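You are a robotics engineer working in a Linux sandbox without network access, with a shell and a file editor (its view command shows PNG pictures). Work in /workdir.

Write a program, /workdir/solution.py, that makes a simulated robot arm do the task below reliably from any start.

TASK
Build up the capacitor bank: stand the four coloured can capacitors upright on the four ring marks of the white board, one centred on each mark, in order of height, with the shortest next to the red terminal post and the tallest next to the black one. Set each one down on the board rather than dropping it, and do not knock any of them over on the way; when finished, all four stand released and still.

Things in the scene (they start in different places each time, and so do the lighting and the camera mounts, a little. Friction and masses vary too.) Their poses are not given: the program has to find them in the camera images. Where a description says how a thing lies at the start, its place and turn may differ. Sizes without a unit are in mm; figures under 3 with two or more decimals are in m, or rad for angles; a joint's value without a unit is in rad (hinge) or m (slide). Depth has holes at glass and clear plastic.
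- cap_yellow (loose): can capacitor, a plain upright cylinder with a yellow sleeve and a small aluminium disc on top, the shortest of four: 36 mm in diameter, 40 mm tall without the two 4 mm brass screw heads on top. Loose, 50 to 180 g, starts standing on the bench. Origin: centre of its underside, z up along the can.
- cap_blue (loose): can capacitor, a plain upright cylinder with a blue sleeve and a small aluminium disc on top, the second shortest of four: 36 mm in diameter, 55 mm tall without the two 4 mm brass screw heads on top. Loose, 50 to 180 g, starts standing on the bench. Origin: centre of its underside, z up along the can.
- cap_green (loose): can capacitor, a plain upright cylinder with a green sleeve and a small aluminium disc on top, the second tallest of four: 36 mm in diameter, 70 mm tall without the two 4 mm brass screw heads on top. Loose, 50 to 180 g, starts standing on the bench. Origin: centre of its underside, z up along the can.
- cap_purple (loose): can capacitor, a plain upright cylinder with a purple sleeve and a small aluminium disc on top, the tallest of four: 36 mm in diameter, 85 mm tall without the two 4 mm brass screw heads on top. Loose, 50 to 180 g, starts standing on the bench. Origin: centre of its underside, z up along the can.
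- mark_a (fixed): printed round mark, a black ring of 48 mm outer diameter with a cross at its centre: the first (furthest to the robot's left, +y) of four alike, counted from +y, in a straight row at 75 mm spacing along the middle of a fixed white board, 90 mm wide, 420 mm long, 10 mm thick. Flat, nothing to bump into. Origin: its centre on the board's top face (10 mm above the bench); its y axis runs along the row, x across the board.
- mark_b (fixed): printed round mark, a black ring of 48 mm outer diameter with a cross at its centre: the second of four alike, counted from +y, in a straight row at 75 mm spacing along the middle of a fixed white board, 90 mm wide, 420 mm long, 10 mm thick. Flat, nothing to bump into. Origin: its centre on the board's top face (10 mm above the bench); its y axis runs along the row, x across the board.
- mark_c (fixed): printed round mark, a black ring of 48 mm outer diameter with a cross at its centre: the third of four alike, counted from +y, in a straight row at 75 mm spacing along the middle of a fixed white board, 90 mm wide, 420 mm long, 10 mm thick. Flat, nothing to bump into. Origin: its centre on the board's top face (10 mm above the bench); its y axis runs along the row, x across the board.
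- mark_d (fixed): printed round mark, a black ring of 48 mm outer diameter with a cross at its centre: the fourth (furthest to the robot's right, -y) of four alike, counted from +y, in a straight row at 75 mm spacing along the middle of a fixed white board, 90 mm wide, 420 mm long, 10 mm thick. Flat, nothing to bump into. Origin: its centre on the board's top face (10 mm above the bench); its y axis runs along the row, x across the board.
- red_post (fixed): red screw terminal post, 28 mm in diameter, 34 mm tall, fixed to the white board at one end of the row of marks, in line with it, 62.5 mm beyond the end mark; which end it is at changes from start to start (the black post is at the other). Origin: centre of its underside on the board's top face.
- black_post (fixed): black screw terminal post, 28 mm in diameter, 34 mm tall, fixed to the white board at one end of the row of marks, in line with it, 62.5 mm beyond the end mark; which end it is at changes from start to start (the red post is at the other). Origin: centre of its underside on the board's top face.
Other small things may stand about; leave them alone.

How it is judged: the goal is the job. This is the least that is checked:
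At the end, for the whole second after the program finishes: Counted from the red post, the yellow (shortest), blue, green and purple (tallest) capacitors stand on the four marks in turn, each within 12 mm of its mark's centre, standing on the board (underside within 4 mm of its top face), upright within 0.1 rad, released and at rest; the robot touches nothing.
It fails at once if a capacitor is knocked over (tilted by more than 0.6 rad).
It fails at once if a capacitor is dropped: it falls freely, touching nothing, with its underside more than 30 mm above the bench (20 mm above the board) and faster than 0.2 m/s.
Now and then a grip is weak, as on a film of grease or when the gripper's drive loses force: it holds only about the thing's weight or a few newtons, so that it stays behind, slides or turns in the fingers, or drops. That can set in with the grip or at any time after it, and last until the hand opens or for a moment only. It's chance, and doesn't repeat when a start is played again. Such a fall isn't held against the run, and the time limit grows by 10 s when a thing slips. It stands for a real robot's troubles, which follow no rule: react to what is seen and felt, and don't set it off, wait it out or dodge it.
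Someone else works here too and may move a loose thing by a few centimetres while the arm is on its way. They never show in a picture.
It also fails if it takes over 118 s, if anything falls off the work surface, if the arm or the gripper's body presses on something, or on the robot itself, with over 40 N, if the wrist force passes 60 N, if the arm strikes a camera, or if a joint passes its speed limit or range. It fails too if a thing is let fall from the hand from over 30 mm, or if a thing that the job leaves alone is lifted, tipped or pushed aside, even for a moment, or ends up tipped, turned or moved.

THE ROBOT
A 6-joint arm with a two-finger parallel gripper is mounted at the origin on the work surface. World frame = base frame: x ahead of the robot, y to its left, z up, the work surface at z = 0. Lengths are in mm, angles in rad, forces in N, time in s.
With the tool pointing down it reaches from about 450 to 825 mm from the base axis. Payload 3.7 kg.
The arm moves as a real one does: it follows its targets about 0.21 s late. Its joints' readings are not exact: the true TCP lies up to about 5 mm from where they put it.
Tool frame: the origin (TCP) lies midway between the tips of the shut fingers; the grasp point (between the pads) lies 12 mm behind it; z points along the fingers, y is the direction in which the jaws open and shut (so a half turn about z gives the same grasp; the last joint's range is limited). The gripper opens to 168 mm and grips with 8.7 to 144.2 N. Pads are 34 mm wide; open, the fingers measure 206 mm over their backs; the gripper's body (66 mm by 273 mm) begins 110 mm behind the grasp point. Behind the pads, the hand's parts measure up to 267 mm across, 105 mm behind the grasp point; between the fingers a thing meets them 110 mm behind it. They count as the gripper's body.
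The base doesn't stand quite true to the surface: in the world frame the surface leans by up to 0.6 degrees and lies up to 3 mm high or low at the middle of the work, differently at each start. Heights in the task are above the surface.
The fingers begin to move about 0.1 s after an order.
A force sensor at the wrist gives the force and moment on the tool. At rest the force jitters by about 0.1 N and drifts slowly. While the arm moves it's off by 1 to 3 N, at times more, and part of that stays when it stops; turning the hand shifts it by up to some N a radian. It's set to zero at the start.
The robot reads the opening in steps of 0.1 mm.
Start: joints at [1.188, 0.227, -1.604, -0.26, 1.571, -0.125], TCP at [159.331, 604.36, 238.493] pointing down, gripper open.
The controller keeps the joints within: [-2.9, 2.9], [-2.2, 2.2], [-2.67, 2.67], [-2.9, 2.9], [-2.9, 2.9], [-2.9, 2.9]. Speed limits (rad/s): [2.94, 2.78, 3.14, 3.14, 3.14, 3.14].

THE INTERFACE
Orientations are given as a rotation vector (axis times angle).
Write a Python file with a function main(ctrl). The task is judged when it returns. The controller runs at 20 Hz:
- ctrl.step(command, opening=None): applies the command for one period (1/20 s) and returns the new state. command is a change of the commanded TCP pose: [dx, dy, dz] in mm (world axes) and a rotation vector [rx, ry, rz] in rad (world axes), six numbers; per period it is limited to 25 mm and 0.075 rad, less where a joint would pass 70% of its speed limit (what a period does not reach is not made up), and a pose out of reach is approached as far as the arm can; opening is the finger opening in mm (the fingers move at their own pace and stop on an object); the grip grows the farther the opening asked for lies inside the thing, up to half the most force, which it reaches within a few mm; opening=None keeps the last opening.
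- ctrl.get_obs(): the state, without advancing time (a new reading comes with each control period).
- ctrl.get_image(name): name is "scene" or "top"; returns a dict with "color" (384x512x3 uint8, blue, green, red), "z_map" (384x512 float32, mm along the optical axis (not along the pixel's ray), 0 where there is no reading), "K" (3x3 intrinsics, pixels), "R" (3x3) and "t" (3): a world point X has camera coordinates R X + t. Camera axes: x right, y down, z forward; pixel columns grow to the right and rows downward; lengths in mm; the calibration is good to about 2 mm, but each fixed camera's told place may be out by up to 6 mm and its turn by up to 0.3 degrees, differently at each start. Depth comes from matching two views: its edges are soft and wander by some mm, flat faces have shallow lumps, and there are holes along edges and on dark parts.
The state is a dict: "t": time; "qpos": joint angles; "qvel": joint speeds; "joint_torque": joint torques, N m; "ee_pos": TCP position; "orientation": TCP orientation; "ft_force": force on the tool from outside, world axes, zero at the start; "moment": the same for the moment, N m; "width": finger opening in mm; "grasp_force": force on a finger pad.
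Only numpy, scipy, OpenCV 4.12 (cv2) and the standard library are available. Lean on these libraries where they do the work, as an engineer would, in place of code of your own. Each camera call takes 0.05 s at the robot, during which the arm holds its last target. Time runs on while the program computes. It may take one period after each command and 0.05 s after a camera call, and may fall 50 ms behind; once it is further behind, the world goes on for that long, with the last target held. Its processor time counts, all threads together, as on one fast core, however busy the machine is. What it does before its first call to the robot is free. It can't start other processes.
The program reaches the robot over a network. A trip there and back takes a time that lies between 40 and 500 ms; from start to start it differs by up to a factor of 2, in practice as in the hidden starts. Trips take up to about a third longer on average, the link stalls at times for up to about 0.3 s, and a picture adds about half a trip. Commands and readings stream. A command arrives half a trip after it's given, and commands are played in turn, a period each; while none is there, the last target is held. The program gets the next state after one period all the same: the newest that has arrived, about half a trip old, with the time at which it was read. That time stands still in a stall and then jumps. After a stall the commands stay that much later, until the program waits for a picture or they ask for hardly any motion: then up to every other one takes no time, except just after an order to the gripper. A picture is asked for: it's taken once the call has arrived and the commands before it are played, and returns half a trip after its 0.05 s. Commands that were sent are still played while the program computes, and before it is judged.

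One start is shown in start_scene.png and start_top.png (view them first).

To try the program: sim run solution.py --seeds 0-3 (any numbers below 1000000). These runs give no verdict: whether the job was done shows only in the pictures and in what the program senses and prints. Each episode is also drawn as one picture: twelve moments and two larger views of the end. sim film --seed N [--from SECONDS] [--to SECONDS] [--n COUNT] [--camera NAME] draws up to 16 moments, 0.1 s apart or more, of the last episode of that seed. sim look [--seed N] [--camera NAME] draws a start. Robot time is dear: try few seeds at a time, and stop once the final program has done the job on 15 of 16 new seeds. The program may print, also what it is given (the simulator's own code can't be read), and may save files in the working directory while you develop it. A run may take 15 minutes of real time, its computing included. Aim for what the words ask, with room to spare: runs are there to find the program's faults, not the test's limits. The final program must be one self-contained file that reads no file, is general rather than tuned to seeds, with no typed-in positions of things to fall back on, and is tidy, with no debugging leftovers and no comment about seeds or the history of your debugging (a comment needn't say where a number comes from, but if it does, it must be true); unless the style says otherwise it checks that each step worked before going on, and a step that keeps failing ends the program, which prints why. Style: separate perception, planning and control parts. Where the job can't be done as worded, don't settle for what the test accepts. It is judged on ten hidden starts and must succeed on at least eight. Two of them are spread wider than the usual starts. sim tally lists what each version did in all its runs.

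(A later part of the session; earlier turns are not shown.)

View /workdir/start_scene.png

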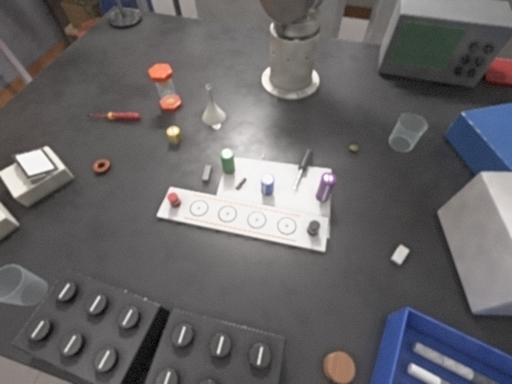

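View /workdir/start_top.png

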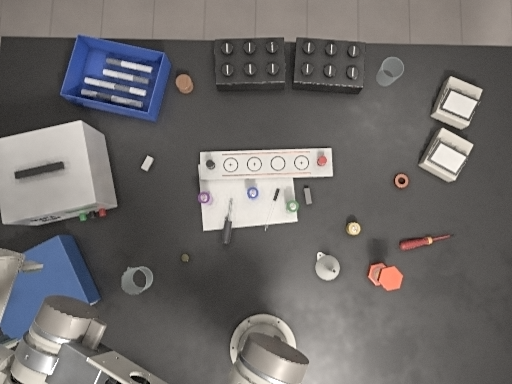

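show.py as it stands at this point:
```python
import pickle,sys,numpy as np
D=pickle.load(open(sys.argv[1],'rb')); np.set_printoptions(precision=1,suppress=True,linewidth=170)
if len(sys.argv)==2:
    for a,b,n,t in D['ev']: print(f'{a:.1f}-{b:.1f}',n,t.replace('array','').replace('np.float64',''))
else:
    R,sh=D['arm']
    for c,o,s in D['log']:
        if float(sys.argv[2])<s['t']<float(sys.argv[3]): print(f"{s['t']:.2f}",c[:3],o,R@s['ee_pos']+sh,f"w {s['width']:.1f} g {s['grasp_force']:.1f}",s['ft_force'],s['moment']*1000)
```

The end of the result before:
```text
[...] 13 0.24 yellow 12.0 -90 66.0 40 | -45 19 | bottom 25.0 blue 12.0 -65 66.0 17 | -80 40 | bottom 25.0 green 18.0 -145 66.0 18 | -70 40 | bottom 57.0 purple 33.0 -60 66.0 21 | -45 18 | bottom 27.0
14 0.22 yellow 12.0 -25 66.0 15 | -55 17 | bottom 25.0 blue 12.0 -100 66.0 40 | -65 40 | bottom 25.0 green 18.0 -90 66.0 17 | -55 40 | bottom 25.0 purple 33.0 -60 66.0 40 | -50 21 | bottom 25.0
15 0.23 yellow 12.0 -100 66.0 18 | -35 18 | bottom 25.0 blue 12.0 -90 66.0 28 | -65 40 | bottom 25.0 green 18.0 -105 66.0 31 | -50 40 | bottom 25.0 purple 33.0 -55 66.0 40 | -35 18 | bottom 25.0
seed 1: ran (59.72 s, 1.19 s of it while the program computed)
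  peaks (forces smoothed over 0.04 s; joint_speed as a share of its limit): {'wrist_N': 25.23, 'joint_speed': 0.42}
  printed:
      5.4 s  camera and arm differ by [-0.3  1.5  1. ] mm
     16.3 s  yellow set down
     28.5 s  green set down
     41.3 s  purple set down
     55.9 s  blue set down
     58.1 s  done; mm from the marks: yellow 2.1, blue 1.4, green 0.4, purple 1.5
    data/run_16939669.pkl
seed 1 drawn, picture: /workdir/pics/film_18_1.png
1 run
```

```bash
cd /workdir; python3 show.py data/run_16939669.pkl; python3 show.py data/run_16939669.pkl 7 17
```

View /workdir/pics/film_18_1.png

```text
0.3-0.4 update {'yellow': ([486.4, -23.7]), 'blue': ([ 426.8, -204.8]), 'green': ([455.2, 161.2]), 'purple': ([ 568.8, -171.4])}
0.4-0.4 update {}
5.4-5.5 update {'green': ([455.7, 161.1]), 'purple': ([ 569.8, -171.3])}
7.2-7.3 update {'yellow': ([487.5, -23.7]), 'green': ([456.2, 160.6]), 'purple': ([ 569.1, -171.2])}
5.6-7.3 approach yellow [487.5 -23.7] Stance(tip_z=(20.0), yaw=(-1.2217304763960306), opening=66.0, clearance=(40.0))
8.6-8.6 update {'yellow': ([488. , -24.4])}
9.1-9.1 release [582.7 213. ] Stance(tip_z=(30.668440484489597), yaw=(-2.443460952792061), opening=46.0, clearance=(17.921282063833466))
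9.1-9.1 carry bottom 25 len 255
10.1-10.1 measure_hold yellow exp side 0.2 drop 0.7 tilt 0.00 -> side 1.0 drop -0.0 tilt -0.04 tip [487.3 -23.2  45.5] F 72 w 35.0
11.2-11.2 measure_hold yellow exp side 0.2 drop 0.7 tilt 0.00 -> side 2.0 drop 0.7 tilt -0.01 tip [514.   29.1  46.5] F 72 w 35.0
13.1-13.1 measure_hold yellow exp side 0.2 drop 0.7 tilt 0.00 -> side 1.6 drop 0.6 tilt -0.01 tip [583.1 212.6  46.5] F 72 w 35.0
13.7-15.2 creep_down True at 0.0 from expected
15.2-16.3 let_go 
18.4-18.5 update {'yellow': ([582.9, 214.5]), 'blue': ([ 425.9, -204.6]), 'green': ([455.6, 161. ]), 'purple': ([ 569.3, -171.9])}
16.4-18.5 approach green [455.6 161. ] Stance(tip_z=(18.0), yaw=(-2.181661564992912), opening=66.0, clearance=(16.766778240352323))
20.8-20.8 update {'green': ([456. , 160.3])}
21.3-21.3 release [583.7  63. ] Stance(tip_z=(28.53044709315547), yaw=(-1.4835298641951802), opening=46.0, clearance=(40.0))
21.3-21.3 carry bottom 25 len 161
22.2-22.2 measure_hold green exp side -0.8 drop -16.5 tilt 0.00 -> side -1.0 drop -16.8 tilt 0.02 tip [455.2 161.4  43.1] F 72 w 35.0
23.7-23.7 measure_hold green exp side -0.8 drop -16.5 tilt 0.00 -> side 1.0 drop -16.0 tilt 0.01 tip [512.9 117.5  44.1] F 72 w 35.0
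24.9-24.9 measure_hold green exp side -0.8 drop -16.5 tilt 0.00 -> side 1.9 drop -15.2 tilt 0.02 tip [582.9  63.7  44.5] F 72 w 35.0
25.5-27.0 creep_down True at 0.8 from expected
27.0-28.5 let_go 
30.9-31.0 update {'yellow': ([583. , 215.3]), 'blue': ([ 427.7, -205.4]), 'green': ([584.3,  62.6]), 'purple': ([ 569.3, -171.9])}
28.6-31.0 approach purple [ 569.3 -171.9] Stance(tip_z=(33.0), yaw=(-0.8726646259971648), opening=66.0, clearance=(40.0))
33.1-33.1 update {'purple': ([ 569.5, -172. ])}
33.6-33.6 release [584.1 -12. ] Stance(tip_z=(43.55078301694471), yaw=(-0.6981317007977318), opening=46.0, clearance=(16.1143501413398))
33.6-33.6 carry bottom 25 len 192
34.6-34.6 measure_hold purple exp side 0.3 drop -8.9 tilt 0.00 -> side 0.4 drop -8.1 tilt 0.00 tip [ 569.2 -171.5   58.5] F 72 w 35.0
35.6-35.6 measure_hold purple exp side 0.3 drop -8.9 tilt 0.00 -> side -0.4 drop -9.2 tilt 0.01 tip [ 554.7 -135.8   58.8] F 72 w 35.0
37.2-37.2 measure_hold purple exp side 0.3 drop -8.9 tilt 0.00 -> side 1.2 drop -8.9 tilt 0.00 tip [584.3 -12.   59.6] F 72 w 35.0
37.8-39.6 creep_down True at -0.6 from expected
39.6-41.3 let_go 
44.1-44.2 update {'yellow': ([583.3, 214. ]), 'blue': ([ 426.5, -205.2]), 'green': ([584.4,  61.9]), 'purple': ([585.6, -11.5])}
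41.3-44.2 approach blue [ 426.5 -205.2] Stance(tip_z=(12.0), yaw=(-0.9599310885968813), opening=66.0, clearance=(33.924925639178426))
46.4-46.4 update {'blue': ([ 425.6, -204.1])}
46.9-46.9 release [583.2 138. ] Stance(tip_z=(22.545511387980383), yaw=(-1.5707963267948966), opening=46.0, clearance=(15.97501906277978))
46.9-46.9 carry bottom 26 len 440
47.8-47.8 measure_hold blue exp side 0.5 drop -15.0 tilt 0.00 -> side 0.5 drop -15.5 tilt -0.03 tip [ 426.1 -204.5   37.9] F 72 w 35.0
50.9-50.9 measure_hold blue exp side 0.5 drop -15.0 tilt 0.00 -> side 2.1 drop -15.0 tilt 0.02 tip [514.2 105.8  39.4] F 72 w 35.0
52.1-52.1 measure_hold blue exp side 0.5 drop -15.0 tilt 0.00 -> side 2.1 drop -14.9 tilt -0.01 tip [583.8 138.2  39.7] F 72 w 35.0
52.9-54.5 creep_down True at -0.4 from expected
54.5-55.9 let_go 
58.1-58.2 update {'yellow': ([582.6, 215.1]), 'blue': ([583.4, 136.6]), 'green': ([583.8,  62.6]), 'purple': ([585.6, -11.5])}
7.03 [0. 0. 0.] 66.0 [486.2 -22.9  58.6] w 66.0 g 0.0 [-0.8 -0.  -0.3] [-20.8 -27.4   1.9]
7.19 [0. 0. 0.] 66.0 [486.7 -23.2  58.8] w 66.0 g 0.0 [-0.8 -0.1  0.1] [-31.4 -36.7  -8.6]
7.32 [0. 0. 0.] 66.0 [486.8 -23.3  58.8] w 66.0 g 0.0 [-0.7 -0.2  0.1] [-23.3 -28.3   6.6]
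7.36 [0. 0. 0.] 66.0 [486.7 -23.3  58.8] w 66.0 g 0.0 [-0.9 -0.2  0.2] [-25.4 -31.8  -2.9]
7.40 [0. 0. 0.] 66.0 [486.7 -23.3  58.8] w 66.0 g 0.0 [-0.7 -0.2  0.1] [-30.7 -37.2   2. ]
7.46 [ 0.6 -0.  -0. ] 66.0 [486.7 -23.3  58.8] w 66.0 g 0.0 [-0.7 -0.2  0.2] [-12.3 -27.4   1.2]
7.51 [ 0.6 -0.  -0. ] 66.0 [486.7 -23.3  58.8] w 66.0 g 0.0 [-0.8 -0.2  0.2] [-24.5 -34.4  -5.5]
7.57 [-0.   0.  -0.5] 66.0 [486.7 -23.3  58.7] w 66.0 g 0.0 [-0.9 -0.2  0.1] [-20.7 -37.4 -12. ]
7.61 [-0.   0.  -1.4] 66.0 [486.6 -23.3  58.6] w 66.0 g 0.0 [-0.8 -0.1  0.1] [-31.3 -34.3  -2.1]
7.65 [-0.   0.  -2.3] 66.0 [486.5 -23.3  58.3] w 66.0 g 0.0 [-0.7 -0.4  0.3] [-31.2 -39.9  -9. ]
7.72 [-0.  0. -3.] 66.0 [486.4 -23.3  57.8] w 66.0 g 0.0 [-0.8 -0.1  0.2] [-22.8 -20.    6.2]
7.77 [-0.   0.  -3.6] 66.0 [486.8 -23.3  57.5] w 66.0 g 0.0 [-0.7 -0.3  0.7] [-32.7 -35.2   3.7]
7.82 [-0.  0. -4.] 66.0 [487.4 -23.5  56.8] w 66.0 g 0.0 [-1.2  0.1  1.1] [-20.2 -16.7  -3.2]
7.87 [-0.   0.  -4.2] 66.0 [488.2 -23.6  55.8] w 66.0 g 0.0 [-1.1  0.   0.5] [-16.  -17.5   3.8]
7.92 [-0.   0.  -4.2] 66.0 [488.9 -23.8  54.1] w 66.0 g 0.0 [-0.8 -0.5  1.5] [-32.4 -80.5  -0.1]
7.97 [-0.  0. -4.] 66.0 [489.1 -23.8  51.3] w 66.0 g 0.0 [0.1 0.2 1.2] [-30.7 -61.5   2.6]
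8.01 [-0.   0.  -3.6] 66.0 [488.9 -23.8  48.2] w 66.0 g 0.0 [-1.1  0.3  1.1] [-14.5 -47.4   8.3]
8.07 [-0.  0. -3.] 66.0 [488.3 -23.7  43.3] w 66.0 g 0.0 [-1.6  1.1  0.1] [-12.7 -27.3   3.3]
8.12 [-0.   0.  -2.3] 66.0 [487.9 -23.6  38.9] w 66.0 g 0.0 [-0.6  0.3  0.1] [-16.8 -13.   -4.2]
8.16 [-0.   0.  -1.4] 66.0 [487.6 -23.5  35.3] w 66.0 g 0.0 [-0.1 -0.2 -0.4] [-24.3 -32.    3.5]
8.22 [-0.   0.  -0.5] 66.0 [487.2 -23.4  30.7] w 66.0 g 0.0 [-0.5  0.5 -1.2] [-26.  -39.4  18.8]
8.26 [0. 0. 0.] 66.0 [487.  -23.4  27.8] w 66.0 g 0.0 [-1.  -0.2 -0.6] [-28.9 -36.6   2.7]
8.32 [0. 0. 0.] 66.0 [486.8 -23.4  24.5] w 66.0 g 0.0 [-1.2 -0.2 -0.7] [-20.7 -40.5  -2. ]
8.37 [0. 0. 0.] 66.0 [486.7 -23.3  22.5] w 66.0 g 0.0 [-1.1 -0.1 -0.5] [-24.  -35.9   0.4]
8.41 [0. 0. 0.] 66.0 [486.8 -23.4  21.5] w 66.0 g 0.0 [-0.6 -0.1 -0.5] [-23.3 -27.2  -1.4]
8.47 [0. 0. 0.] 66.0 [487.1 -23.4  21. ] w 66.0 g 0.0 [-0.7 -0.  -0.6] [-22.  -31.1  -1.1]
8.63 [0. 0. 0.] 66.0 [488.2 -23.6  21.5] w 66.0 g 0.0 [-0.8  0.   0.3] [-32.7 -37.9  -4.9]
8.69 [0. 0. 0.] 30.0 [488.2 -23.6  21.5] w 66.0 g 0.0 [-0.8 -0.1  0.1] [-12.2 -39.  -11. ]
8.73 [0. 0. 0.] 30.0 [488.2 -23.6  21.4] w 66.0 g 0.0 [-0.6 -0.1 -0. ] [-22.7 -38.6  -4.2]
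8.79 [0. 0. 0.] 30.0 [488.1 -23.5  21.2] w 65.8 g 0.0 [-0.7  0.1 -0. ] [-19.4 -26.5   7. ]
8.84 [0. 0. 0.] 30.0 [488.  -23.4  21. ] w 61.8 g 0.0 [-0.7 -0.2  0.1] [-30.3 -42.1   8. ]
8.88 [0. 0. 0.] 30.0 [487.9 -23.4  20.9] w 56.4 g 0.0 [-0.9 -0.1  0. ] [-26.9 -42.6  -0.5]
8.94 [0. 0. 0.] 30.0 [487.8 -23.4  20.8] w 47.9 g 0.0 [-0.9 -0.1  0. ] [-32.7 -36.    1.2]
8.98 [0. 0. 0.] 30.0 [487.8 -23.4  20.7] w 41.5 g 0.0 [-0.8 -0.  -0. ] [-15.6 -44.3  -0.8]
9.03 [0. 0. 0.] 30.0 [487.8 -23.4  20.7] w 35.0 g 72.8 [-0.2  0.2  0.4] [  62.8 -113.1   -4.5]
9.09 [0. 0. 0.] 30.0 [487.8 -23.4  20.7] w 35.0 g 72.1 [-1.1 -0.   1.1] [-33.   38.2   6.7]
9.13 [0. 0. 0.] 30.0 [487.8 -23.4  20.7] w 35.0 g 72.1 [-1.2  0.   1.2] [-24.4  61.4   8. ]
9.19 [ 0. -0.  1.] 30.0 [487.8 -23.4  20.7] w 35.0 g 72.1 [-1.1  0.   1.5] [-27.3  64.   -3.2]
9.23 [ 0.  -0.   2.8] 30.0 [487.8 -23.4  20.7] w 35.0 g 72.1 [-1.2  0.1  1.7] [-15.1  79.4  -3.1]
9.29 [ 0.  -0.   4.2] 30.0 [487.8 -23.4  20.7] w 35.0 g 72.1 [-1.3  0.2  1.7] [-26.7  81.  -13.1]
9.34 [ 0.  -0.   4.9] 30.0 [487.6 -23.3  20.7] w 35.0 g 72.1 [-0.2 -0.4  1.4] [ -77.3 -206.6    3.8]
9.38 [ 0.  -0.   4.9] 30.0 [486.9 -23.2  20.7] w 35.0 g 72.1 [-1.2 -0.2 -1.5] [-28.1 -50.6   2.3]
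9.44 [ 0.  -0.   4.2] 30.0 [485.7 -22.9  21.8] w 35.0 g 72.1 [-1.1  0.  -1.7] [-20.  -35.5  -7.3]
9.49 [ 0.  -0.   2.8] 30.0 [485.2 -22.8  24.3] w 35.0 g 72.1 [-1.4  0.3 -2.9] [-10.3  19.1  -4. ]
9.53 [ 0. -0.  1.] 30.0 [485.5 -22.9  27.5] w 35.0 g 72.1 [-1.6  0.2 -2.1] [-18.7   3.7   6.9]
9.59 [0. 0. 0.] 30.0 [486.6 -23.1  33.2] w 35.0 g 72.1 [-1.   0.3 -0.4] [-20.8 -35.   -1.9]
9.64 [0. 0. 0.] 30.0 [487.8 -23.3  38.3] w 35.0 g 72.1 [-0.9 -0.4 -0.2] [-23.1 -39.9  -0.3]
9.69 [0. 0. 0.] 30.0 [488.9 -23.6  42.5] w 35.0 g 72.1 [ 0.2 -0.1  1. ] [-33.3 -61.9  -1.6]
9.74 [0. 0. 0.] 30.0 [489.4 -23.7  45.3] w 35.0 g 72.1 [-0.1 -0.3  1.2] [-29.8 -65.4  -4.9]
9.78 [0. 0. 0.] 30.0 [489.4 -23.7  46.4] w 35.0 g 72.1 [-0.5 -0.4  0.8] [-29.3 -57.5  -2.9]
9.83 [0. 0. 0.] 30.0 [488.9 -23.6  46.6] w 35.0 g 72.1 [-0.6 -0.2  0. ] [-28.9 -30.1  -7.1]
9.89 [0. 0. 0.] 30.0 [488.  -23.3  46. ] w 35.0 g 72.1 [-0.9 -0.2 -1.1] [-28.3   5.7  -0.4]
10.06 [0. 0. 0.] 30.0 [487.3 -23.2  45.5] w 35.0 g 72.1 [-0.8 -0.1 -0.9] [-21.6 -28.8  -2.5]
10.12 [ 0.5  0.9 -0. ] 30.0 [487.3 -23.2  45.5] w 35.0 g 72.1 [-0.7 -0.2 -0.9] [-21.1 -38.6  -3.7]
10.17 [ 1.4  2.6 -0. ] 30.0 [487.3 -23.2  45.5] w 35.0 g 72.1 [-0.7 -0.1 -0.7] [-12.7 -38.7  -1.6]
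10.22 [ 2.2  4.2 -0. ] 30.0 [487.3 -23.2  45.5] w 35.0 g 72.1 [-0.7 -0.4 -0.9] [-37.6 -23.1   5.8]
10.27 [ 2.8  5.4 -0. ] 30.0 [487.5 -23.   45.6] w 35.0 g 72.1 [-0.7 -0.9 -0.8] [-90.5   4.3  12.2]
10.32 [ 3.3  6.3 -0. ] 30.0 [488.2 -22.2  46. ] w 35.0 g 72.1 [-0.8 -1.5 -0.8] [-146.    36.3   10.8]
10.37 [ 3.6  6.8 -0. ] 30.0 [489.5 -20.6  46.6] w 35.0 g 72.1 [-1.1 -1.5 -0.2] [-159.6   32.1   14.5]
10.42 [ 3.6  6.8 -0. ] 30.0 [491.4 -17.8  47. ] w 35.0 g 72.1 [-1.5 -1.4 -0.8] [-163.7   34.3    9.1]
10.47 [ 3.3  6.3 -0. ] 30.0 [493.7 -13.9  47.2] w 35.0 g 72.1 [-1.  -1.5 -0.4] [-141.9   27.3   11. ]
10.52 [ 2.6  5.5 -0. ] 30.0 [496.3  -8.9  47.2] w 35.0 g 72.1 [-0.6 -2.2 -1.2] [-112.    12.5    8.7]
10.56 [ 1.7  4.4 -0. ] 30.0 [498.7  -4.2  47.1] w 35.0 g 72.1 [-1.2 -1.5 -1.7] [-79.7 -10.2  -0.9]
10.62 [ 1.   2.8 -0. ] 30.0 [502.3   2.9  47. ] w 35.0 g 72.1 [ 0.1 -0.4 -1.4] [-37.1 -36.4  -6.9]
10.67 [ 0.4  0.9 -0. ] 30.0 [505.3   9.1  46.8] w 35.0 g 72.1 [-1.1  0.2 -0.6] [ 17.5 -74.1  -7.5]
10.71 [0. 0. 0.] 30.0 [507.4  14.   46.7] w 35.0 g 72.1 [-0.5  0.1  0.3] [ 52.6 -95.8 -23.5]
10.77 [0. 0. 0.] 30.0 [509.9  19.9  46.5] w 35.0 g 72.1 [-1.1  1.6 -1.1] [ 105.4 -103.9  -20.6]
10.82 [0. 0. 0.] 30.0 [511.4  23.8  46.3] w 35.0 g 72.1 [-1.2  1.9 -0.9] [ 139.4 -101.3  -10.7]
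10.86 [0. 0. 0.] 30.0 [512.2  26.1  46.2] w 35.0 g 72.1 [-0.9  1.5 -0.5] [114.8 -64.4 -11.5]
10.90 [0. 0. 0.] 30.0 [512.8  27.7  46.2] w 35.0 g 72.1 [-0.5  1.1 -0.4] [ 88.4 -74.5  -6.5]
10.97 [0. 0. 0.] 30.0 [513.4  28.9  46.3] w 35.0 g 72.1 [-0.8  0.6 -0.4] [ 35.2 -51.7  -1.1]
11.02 [0. 0. 0.] 30.0 [513.6  29.1  46.4] w 35.0 g 72.1 [-0.9  0.2 -0.6] [  5.5 -44.1  -0.1]
11.18 [0. 0. 0.] 30.0 [514.   29.1  46.5] w 35.0 g 72.1 [-0.9 -0.  -0.7] [-24.5 -41.8   0.9]
11.24 [ 0.2  0.5 -0. ] 30.0 [514.1  29.2  46.4] w 35.0 g 72.1 [-0.9  0.1 -0.8] [-25.8 -36.8 -11. ]
11.28 [ 0.6  1.6 -0. ] 30.0 [514.   29.3  46.4] w 35.0 g 72.1 [-0.9 -0.  -0.7] [-33.2 -27.   -6.6]
11.34 [ 1.   2.7 -0. ] 30.0 [514.   29.4  46.3] w 35.0 g 72.1 [-1.1 -0.  -0.8] [-36.1 -13.6  -8.3]
11.39 [ 1.4  3.7 -0. ] 30.0 [514.1  29.7  46.3] w 35.0 g 72.1 [-0.8 -0.5 -1.1] [-59.5 -13.3  -2.5]
11.44 [ 1.8  4.7 -0. ] 30.0 [514.4  30.3  46.3] w 35.0 g 72.1 [-1.2 -1.  -1. ] [-90.6  -4.7  -4.8]
11.49 [ 2.1  5.6 -0. ] 30.0 [514.9  31.6  46.4] w 35.0 g 72.1 [-1.1 -0.9 -1.1] [-107.2    4.2   -0.4]
11.54 [ 2.4  6.4 -0. ] 30.0 [515.7  33.5  46.4] w 35.0 g 72.1 [-1.9 -1.3 -0.4] [-124.1   10.1    5.5]
11.58 [ 2.7  7.2 -0. ] 30.0 [516.6  35.7  46.4] w 35.0 g 72.1 [-1.8 -0.7 -0.7] [-125.2    1.6    4.6]
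11.64 [ 3.   7.9 -0. ] 30.0 [518.2  39.9  46.5] w 35.0 g 72.1 [-1.6 -1.6 -0.6] [-137.8    6.8   -2.2]
11.69 [ 3.2  8.5 -0. ] 30.0 [520.   44.4  46.5] w 35.0 g 72.1 [-1.8 -0.9 -1.5] [-125.4   -0.1    2.6]
11.73 [ 3.4  9.  -0. ] 30.0 [521.7  48.8  46.5] w 35.0 g 72.1 [-1.1 -1.5 -0.6] [-122.    12.     9.3]
11.78 [ 3.5  9.4 -0. ] 30.0 [523.6  53.9  46.5] w 35.0 g 72.1 [-1.3 -0.7 -0.6] [-113.8   12.5    9.8]
11.84 [ 3.6  9.7 -0. ] 30.0 [527.1  63.   46.5] w 35.0 g 72.1 [-1.5 -0.8  0.6] [-110.3    0.1   -0.2]
11.88 [ 3.7  9.9 -0. ] 30.0 [529.5  69.4  46.5] w 35.0 g 72.1 [-2.2  0.2  0.6] [-95.1 -19.7  -1.3]
11.93 [ 3.7  9.9 -0. ] 30.0 [532.6  77.6  46.5] w 35.0 g 72.1 [-0.6 -0.8  0.3] [-82.7 -12.   -1.5]
11.99 [ 3.7  9.9 -0. ] 30.0 [536.5  87.8  46.5] w 35.0 g 72.1 [-0.3 -1.6 -0.9] [-64.9 -13.3  -3.2]
12.03 [ 3.6  9.7 -0. ] 30.0 [538.8  93.8  46.5] w 35.0 g 72.1 [ 0.2 -0.8 -0.6] [-59.1  -9.7  -3.8]
12.09 [ 3.5  9.4 -0. ] 30.0 [543.5 106.4  46.4] w 35.0 g 72.1 [ 0.   0.3 -2.4] [-42.6 -23.   -4.1]
12.14 [ 3.4  9.  -0. ] 30.0 [547.1 116.   46.4] w 35.0 g 72.1 [-0.7  1.3 -1.2] [-34.4 -40.2 -18.1]
12.19 [ 3.2  8.5 -0. ] 30.0 [550.7 125.7  46.4] w 35.0 g 72.1 [-2.2  1.1  0.4] [ -3.8 -30.5  -7.5]
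12.24 [ 3.   7.9 -0. ] 30.0 [554.3 135.4  46.3] w 35.0 g 72.1 [-1.3  0.9  0.2] [ -2.8 -40.4 -16. ]
12.29 [ 2.7  7.2 -0. ] 30.0 [557.8 144.9  46.2] w 35.0 g 72.1 [-0.6  0.3 -0.6] [ 14.4 -46.1 -17.1]
12.33 [ 2.4  6.4 -0. ] 30.0 [560.6 152.6  46.2] w 35.0 g 72.1 [-0.  -0.2 -1. ] [ 19.3 -42.9  -0.8]
12.38 [ 2.1  5.6 -0. ] 30.0 [563.9 161.6  46.1] w 35.0 g 72.1 [-0.6  0.6 -1.2] [ 31.8 -50.9 -10.5]
12.43 [ 1.8  4.7 -0. ] 30.0 [567. 170.  46.] w 35.0 g 72.1 [-0.8  0.2 -0.5] [ 44.8 -55.2 -23.3]
12.48 [ 1.4  3.7 -0. ] 30.0 [569.8 177.9  45.9] w 35.0 g 72.1 [-2.1  1.5 -0.4] [ 54.3 -55.3 -23.7]
12.53 [ 1.   2.7 -0. ] 30.0 [572.4 185.1  45.9] w 35.0 g 72.1 [-1.4  0.9  0.1] [ 75.7 -63.5 -21.2]
12.58 [ 0.6  1.6 -0. ] 30.0 [574.7 191.6  45.8] w 35.0 g 72.1 [-0.5  1.9 -0.7] [ 75.1 -68.4 -17.5]
12.64 [ 0.2  0.5 -0. ] 30.0 [577.1 198.1  45.7] w 35.0 g 72.1 [-0.7  1.4 -0.2] [ 92.2 -64.2 -27.6]
12.68 [0. 0. 0.] 30.0 [578.4 202.   45.6] w 35.0 g 72.1 [-1.3  1.4 -0. ] [ 98.  -76.5 -17.8]
12.73 [0. 0. 0.] 30.0 [579.8 205.8  45.5] w 35.0 g 72.1 [-1.2  1.   0.1] [100.7 -78.7 -24.4]
12.79 [0. 0. 0.] 30.0 [580.9 209.1  45.5] w 35.0 g 72.1 [-1.3  1.2 -0.4] [ 95.1 -68.4 -23.9]
12.83 [0. 0. 0.] 30.0 [581.4 210.6  45.5] w 35.0 g 72.1 [-0.8  1.5 -0.7] [ 85.5 -67.5 -20.8]
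12.89 [0. 0. 0.] 30.0 [581.9 211.8  45.5] w 35.0 g 72.1 [-0.9  1.1 -0.9] [ 47.3 -42.  -12.9]
12.93 [0. 0. 0.] 30.0 [582.2 212.2  45.7] w 35.0 g 72.1 [-0.8  1.1 -0.6] [ 23.6 -35.  -19.5]
13.12 [0. 0. 0.] 30.0 [583.1 212.6  46.5] w 35.0 g 72.1 [-1.2  0.8 -0.5] [-19.2 -37.  -17.9]
13.18 [-0.   0.  -0.5] 30.0 [583.2 212.6  46.5] w 35.0 g 72.1 [-1.2  0.7 -0.6] [-24.9 -40.9  -6.7]
13.22 [-0.   0.  -1.5] 30.0 [583.1 212.7  46.4] w 35.0 g 72.1 [-1.2  0.6 -0.7] [-20.4 -22.6 -28.4]
13.28 [-0.  0. -2.] 30.0 [583.1 212.8  46.3] w 35.0 g 72.1 [-1.2  0.7 -0.6] [-19.3 -33.4 -19.9]
13.32 [-0.  0. -2.] 30.0 [583.  212.9  46.2] w 35.0 g 72.1 [-1.   0.9 -0.3] [-14.3 -42.9 -18.1]
13.37 [-0.   0.  -1.5] 30.0 [582.9 213.   45.7] w 35.0 g 72.1 [-1.5  0.7 -0.5] [-27.5  11.7 -10.8]
13.43 [-0.   0.  -0.5] 30.0 [583.3 213.1  45. ] w 35.0 g 72.1 [-1.2  0.5 -0.4] [-31.7 -24.7 -11.3]
13.46 [0. 0. 0.] 30.0 [583.6 213.2  44.4] w 35.0 g 72.1 [-1.2  0.4 -0.1] [-14.4 -33.4  -6.5]
13.52 [0. 0. 0.] 30.0 [583.8 213.3  42.9] w 35.0 g 72.1 [-0.9  0.8 -0.3] [ -6.1 -67.8 -11. ]
13.57 [0. 0. 0.] 30.0 [583.6 213.3  40.9] w 35.0 g 72.1 [-1.2  0.5 -0.7] [-13.2 -41.  -17.2]
13.62 [0. 0. 0.] 30.0 [583.1 213.2  39.4] w 35.0 g 72.1 [-1.2  0.6 -1.3] [-31.4  -8.6 -17.3]
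13.68 [0. 0. 0.] 30.0 [582.8 213.2  38.5] w 35.0 g 72.1 [-1.3  0.5 -1.3] [-23.4 -10.  -17.6]
13.72 [0. 0. 0.] 30.0 [582.8 213.2  38.1] w 35.0 g 72.1 [-1.3  0.7 -1.2] [-19.1 -14.6 -14.7]
13.77 [0. 0. 0.] 30.0 [582.9 213.2  38.1] w 35.0 g 72.1 [-1.1  0.7 -0.9] [-22.6 -29.  -10.5]
13.82 [0. 0. 0.] 30.0 [583.1 213.2  38.3] w 35.0 g 72.1 [-1.   0.8 -0.9] [ -9.9 -26.6 -15.6]
13.88 [-0.   0.  -0.3] 30.0 [583.1 213.3  38.3] w 35.0 g 72.1 [-1.1  0.7 -0.6] [-12.2 -31.5 -15.6]
13.92 [-0.   0.  -0.3] 30.0 [583.1 213.3  38.3] w 35.0 g 72.1 [-1.3  0.9 -0.7] [-13.8 -30.1 -15.6]
13.97 [-0.   0.  -0.3] 30.0 [583.1 213.3  38.3] w 35.0 g 72.1 [-1.3  0.8 -0.9] [-12.5 -29.6   0.3]
14.03 [-0.   0.  -0.3] 30.0 [583.1 213.3  38.3] w 35.0 g 72.1 [-1.2  0.6 -0.9] [-24.7 -24.   -7.3]
14.06 [-0.   0.  -0.3] 30.0 [583.2 213.3  38.3] w 35.0 g 72.1 [-1.1  0.8 -0.8] [-16.1 -33.1 -20. ]
14.12 [-0.   0.  -0.3] 30.0 [583.3 213.3  38.2] w 35.0 g 72.1 [-1.1  0.8 -0.6] [-16.  -29.6 -13. ]
14.18 [-0.   0.  -0.3] 30.0 [583.2 213.3  37.8] w 35.0 g 72.1 [-1.   0.8 -0.3] [-20.  -32.5 -18.6]
14.22 [-0.   0.  -0.3] 30.0 [583.2 213.3  37.5] w 35.0 g 72.1 [-1.2  0.6 -0.6] [-19.3 -21.6 -17.1]
14.28 [-0.   0.  -0.3] 30.0 [583.1 213.3  36.9] w 35.0 g 72.1 [-1.3  0.7 -0.5] [-14.1 -37.4 -12.9]
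14.32 [-0.   0.  -0.3] 30.0 [583.  213.2  36.5] w 35.0 g 72.1 [-1.4  0.8 -0.6] [-24.9 -22.7 -11.8]
14.37 [-0.   0.  -0.3] 30.0 [583.  213.2  36.1] w 35.0 g 72.1 [-1.4  0.7 -0.7] [-12.9 -28.3 -17.1]
14.43 [-0.   0.  -0.3] 30.0 [583.  213.2  35.7] w 35.0 g 72.1 [-1.2  0.7 -0.8] [-10.7 -20.8 -14.3]
14.47 [-0.   0.  -0.3] 30.0 [583.  213.2  35.4] w 35.0 g 72.1 [-1.5  1.  -0.9] [-13.4 -23.8 -13.5]
14.52 [-0.   0.  -0.3] 30.0 [583.  213.2  35.1] w 35.0 g 72.1 [-1.5  0.9 -0.8] [-18.2 -35.4 -14.9]
14.57 [-0.   0.  -0.3] 30.0 [583.  213.2  34.7] w 35.0 g 72.1 [-1.5  0.8 -0.8] [-13.4 -25.7 -19.5]
14.62 [-0.   0.  -0.3] 30.0 [583.  213.2  34.3] w 35.0 g 72.1 [-1.2  0.9 -0.7] [ -9.8 -31.   -9.9]
14.67 [-0.   0.  -0.3] 30.0 [583.  213.2  34.1] w 35.0 g 72.1 [-1.2  0.7 -0.7] [-11.7 -24.4 -13.2]
14.72 [-0.   0.  -0.3] 30.0 [583.  213.2  33.7] w 35.0 g 72.1 [-1.3  0.7 -0.6] [-25.1 -25.7 -16.2]
14.76 [-0.   0.  -0.3] 30.0 [583.  213.2  33.4] w 35.0 g 72.1 [-1.1  0.9 -0.7] [ -8.9 -34.1 -10.8]
14.82 [-0.   0.  -0.3] 30.0 [583.  213.2  33. ] w 35.0 g 72.1 [-1.3  0.6 -0.7] [-20.  -28.2  -8.3]
14.87 [-0.   0.  -0.3] 30.0 [583.  213.2  32.7] w 35.0 g 72.1 [-1.3  0.7 -0.6] [-24.  -33.7 -14.5]
14.93 [-0.   0.  -0.3] 30.0 [583.  213.2  32.2] w 35.0 g 72.1 [-1.3  0.6 -0.7] [-12.4 -27.  -14.6]
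14.97 [-0.   0.  -0.3] 30.0 [583.  213.2  31.9] w 35.0 g 72.1 [-1.2  0.7 -0.6] [-14.8 -26.6 -14.6]
15.03 [-0.   0.  -0.3] 30.0 [583.  213.2  31.5] w 35.0 g 72.1 [-1.2  0.4 -0.7] [-20.3 -28.5 -22.9]
15.07 [-0.   0.  -0.3] 30.0 [583.  213.2  31.2] w 35.0 g 72.1 [-1.2  0.7 -0.6] [-19.3 -29.5 -18.6]
15.12 [-0.   0.  -0.3] 30.0 [583.  213.2  30.8] w 35.0 g 72.1 [-1.4  0.5 -0.6] [-15.4 -31.4 -12.7]
15.16 [-0.   0.  -0.3] 30.0 [583.1 213.3  30.7] w 35.0 g 72.1 [-1.6  0.3  4.2] [-39.3  97.6  -6.8]
15.22 [ 0.  -0.   2.5] 30.0 [583.5 213.4  30.7] w 35.0 g 72.1 [-2.5  0.1  7.6] [-80.7 305.5  -3.8]
15.28 [0. 0. 0.] 46.0 [583.8 213.4  30.7] w 35.0 g 72.1 [-3.   0.3  9.9] [-87.1 379.5   1.8]
15.32 [0. 0. 0.] 46.0 [583.9 213.5  30.6] w 35.0 g 72.1 [-2.9  0.1 12.1] [-90.3 450.3  -9.2]
15.38 [0. 0. 0.] 46.0 [583.9 213.5  30.7] w 35.0 g 72.1 [-2.4  0.  10. ] [-78.7 294.5 -18.1]
15.42 [0. 0. 0.] 46.0 [583.7 213.4  30.5] w 37.7 g 0.0 [-1.2  0.6 -0.3] [ 3.8  2.4 -9. ]
15.47 [0. 0. 0.] 46.0 [583.1 213.3  30.1] w 43.2 g 0.0 [-1.3  0.4 -0.3] [-25.7  -9.7 -14.3]
15.52 [0. 0. 0.] 46.0 [582.9 213.3  30.1] w 44.8 g 0.0 [-1.3  0.7 -0.2] [-21.7 -16.1 -17.8]
15.53 [0. 0. 0.] 46.0 [582.8 213.2  30.1] w 45.1 g 0.0 [-1.3  0.7 -0.1] [-25.8 -25.5 -23.5]
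15.62 [0. 0. 0.] 46.0 [582.8 213.2  30.5] w 45.8 g 0.0 [-1.3  0.6 -0.1] [-10.6 -29.4 -15.4]
15.67 [0. 0. 0.] 46.0 [582.9 213.3  30.7] w 46.0 g 0.0 [-1.4  0.6 -0.2] [-21.2 -29.   -9.3]
15.72 [0. 0. 0.] 46.0 [582.9 213.3  30.9] w 46.0 g 0.0 [-1.2  0.7 -0.1] [-28.2 -31.7 -19. ]
15.77 [0. 0. 0.] 46.0 [582.9 213.3  31. ] w 46.0 g 0.0 [-1.2  0.8 -0.1] [-15.6 -24.8 -23.1]
15.82 [0. 0. 0.] 46.0 [582.9 213.3  31. ] w 46.0 g 0.0 [-1.3  0.8 -0.1] [-18.2 -25.9  -8.6]
15.87 [ 0.  -0.   1.1] 46.0 [582.9 213.3  31.1] w 46.0 g 0.0 [-1.4  0.6 -0.1] [-22.6 -27.6 -20.9]
15.93 [ 0.  -0.   3.2] 46.0 [582.9 213.3  31.1] w 46.0 g 0.0 [-1.4  0.7 -0.2] [-14.1 -29.1  -5.3]
15.97 [ 0. -0.  5.] 46.0 [582.8 213.3  31.1] w 46.0 g 0.0 [-1.3  0.6 -0.1] [-16.3 -41.8 -16.2]
16.02 [ 0.1 -0.   6.3] 46.0 [582.7 213.2  31.1] w 46.0 g 0.0 [-1.3  0.7 -0.3] [-17.7 -48.5 -24.7]
16.07 [ 0.1 -0.   7. ] 46.0 [582.2 213.1  31.5] w 46.0 g 0.0 [-1.4  0.3 -1.2] [ -5.8 -62.2 -10.9]
16.12 [ 0.1 -0.   7. ] 46.0 [581.4 212.9  32.8] w 46.0 g 0.0 [-1.8  0.3 -2. ] [-15.9  -7.8 -11. ]
16.17 [ 0.1 -0.   6.3] 46.0 [581.  212.9  35. ] w 46.0 g 0.0 [-1.9  1.4 -1.6] [-23.5   2.6 -15.4]
16.23 [ 0. -0.  5.] 46.0 [581.2 212.9  40.3] w 46.0 g 0.0 [-2.1  1.  -1.7] [-18.7 -17.9  -2.6]
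16.27 [ 0.  -0.   3.2] 46.0 [581.8 213.1  46.6] w 46.0 g 0.0 [-1.1  1.5 -1. ] [-21.4 -28.8  -6.4]
16.32 [ 0.  -0.   1.1] 46.0 [582.5 213.3  52.4] w 46.0 g 0.0 [-0.6  1.2  0.2] [-11.8 -50.9 -19.1]
16.50 [ 0. -0.  1.] 46.0 [584.5 213.8  73.3] w 46.0 g 0.0 [-1.3  0.5  1.5] [ -6.7 -46.6  -9.5]
16.56 [ 0.  -0.   2.8] 46.0 [584.3 213.8  75.6] w 46.0 g 0.0 [-1.1  0.7  0.9] [-11.9 -35.  -20.2]
16.61 [ 0. -0.  4.] 46.0 [583.8 213.7  76.1] w 46.0 g 0.0 [-1.   0.6  0.6] [ -6.8 -39.5 -15. ]
16.65 [ 0.  -0.   4.5] 46.0 [583.1 213.5  76. ] w 46.0 g 0.0 [-1.3  0.7 -0.1] [-25.8 -27.4  -2.8]
16.71 [ 0. -0.  4.] 46.0 [582.2 213.3  76.1] w 46.0 g 0.0 [-1.5  0.7 -1.2] [-26.3 -17.4 -22. ]
16.76 [ 0.  -0.   2.8] 46.0 [581.6 213.2  77.5] w 46.0 g 0.0 [-1.6  0.7 -1.3] [-29.6  -9.4 -13.6]
16.81 [ 0. -0.  1.] 46.0 [581.6 213.2  80.3] w 46.0 g 0.0 [-1.7  0.9 -1.3] [-16.4  -3.  -19.9]
16.85 [-1.  -0.4  0. ] 66.0 [581.9 213.3  83.5] w 46.0 g 0.0 [-1.   0.6 -1.2] [-26.8 -21.6  -9. ]
16.91 [-2.8 -1.2  0. ] 66.0 [582.8 213.5  88.6] w 46.0 g 0.0 [-0.7  0.5  0.4] [-19.4 -32.8 -20.9]
16.95 [-4.6 -2.   0. ] 66.0 [583.3 213.6  91.9] w 46.0 g 0.0 [-1.   0.6  2. ] [-13.9 -62.  -16.6]
```

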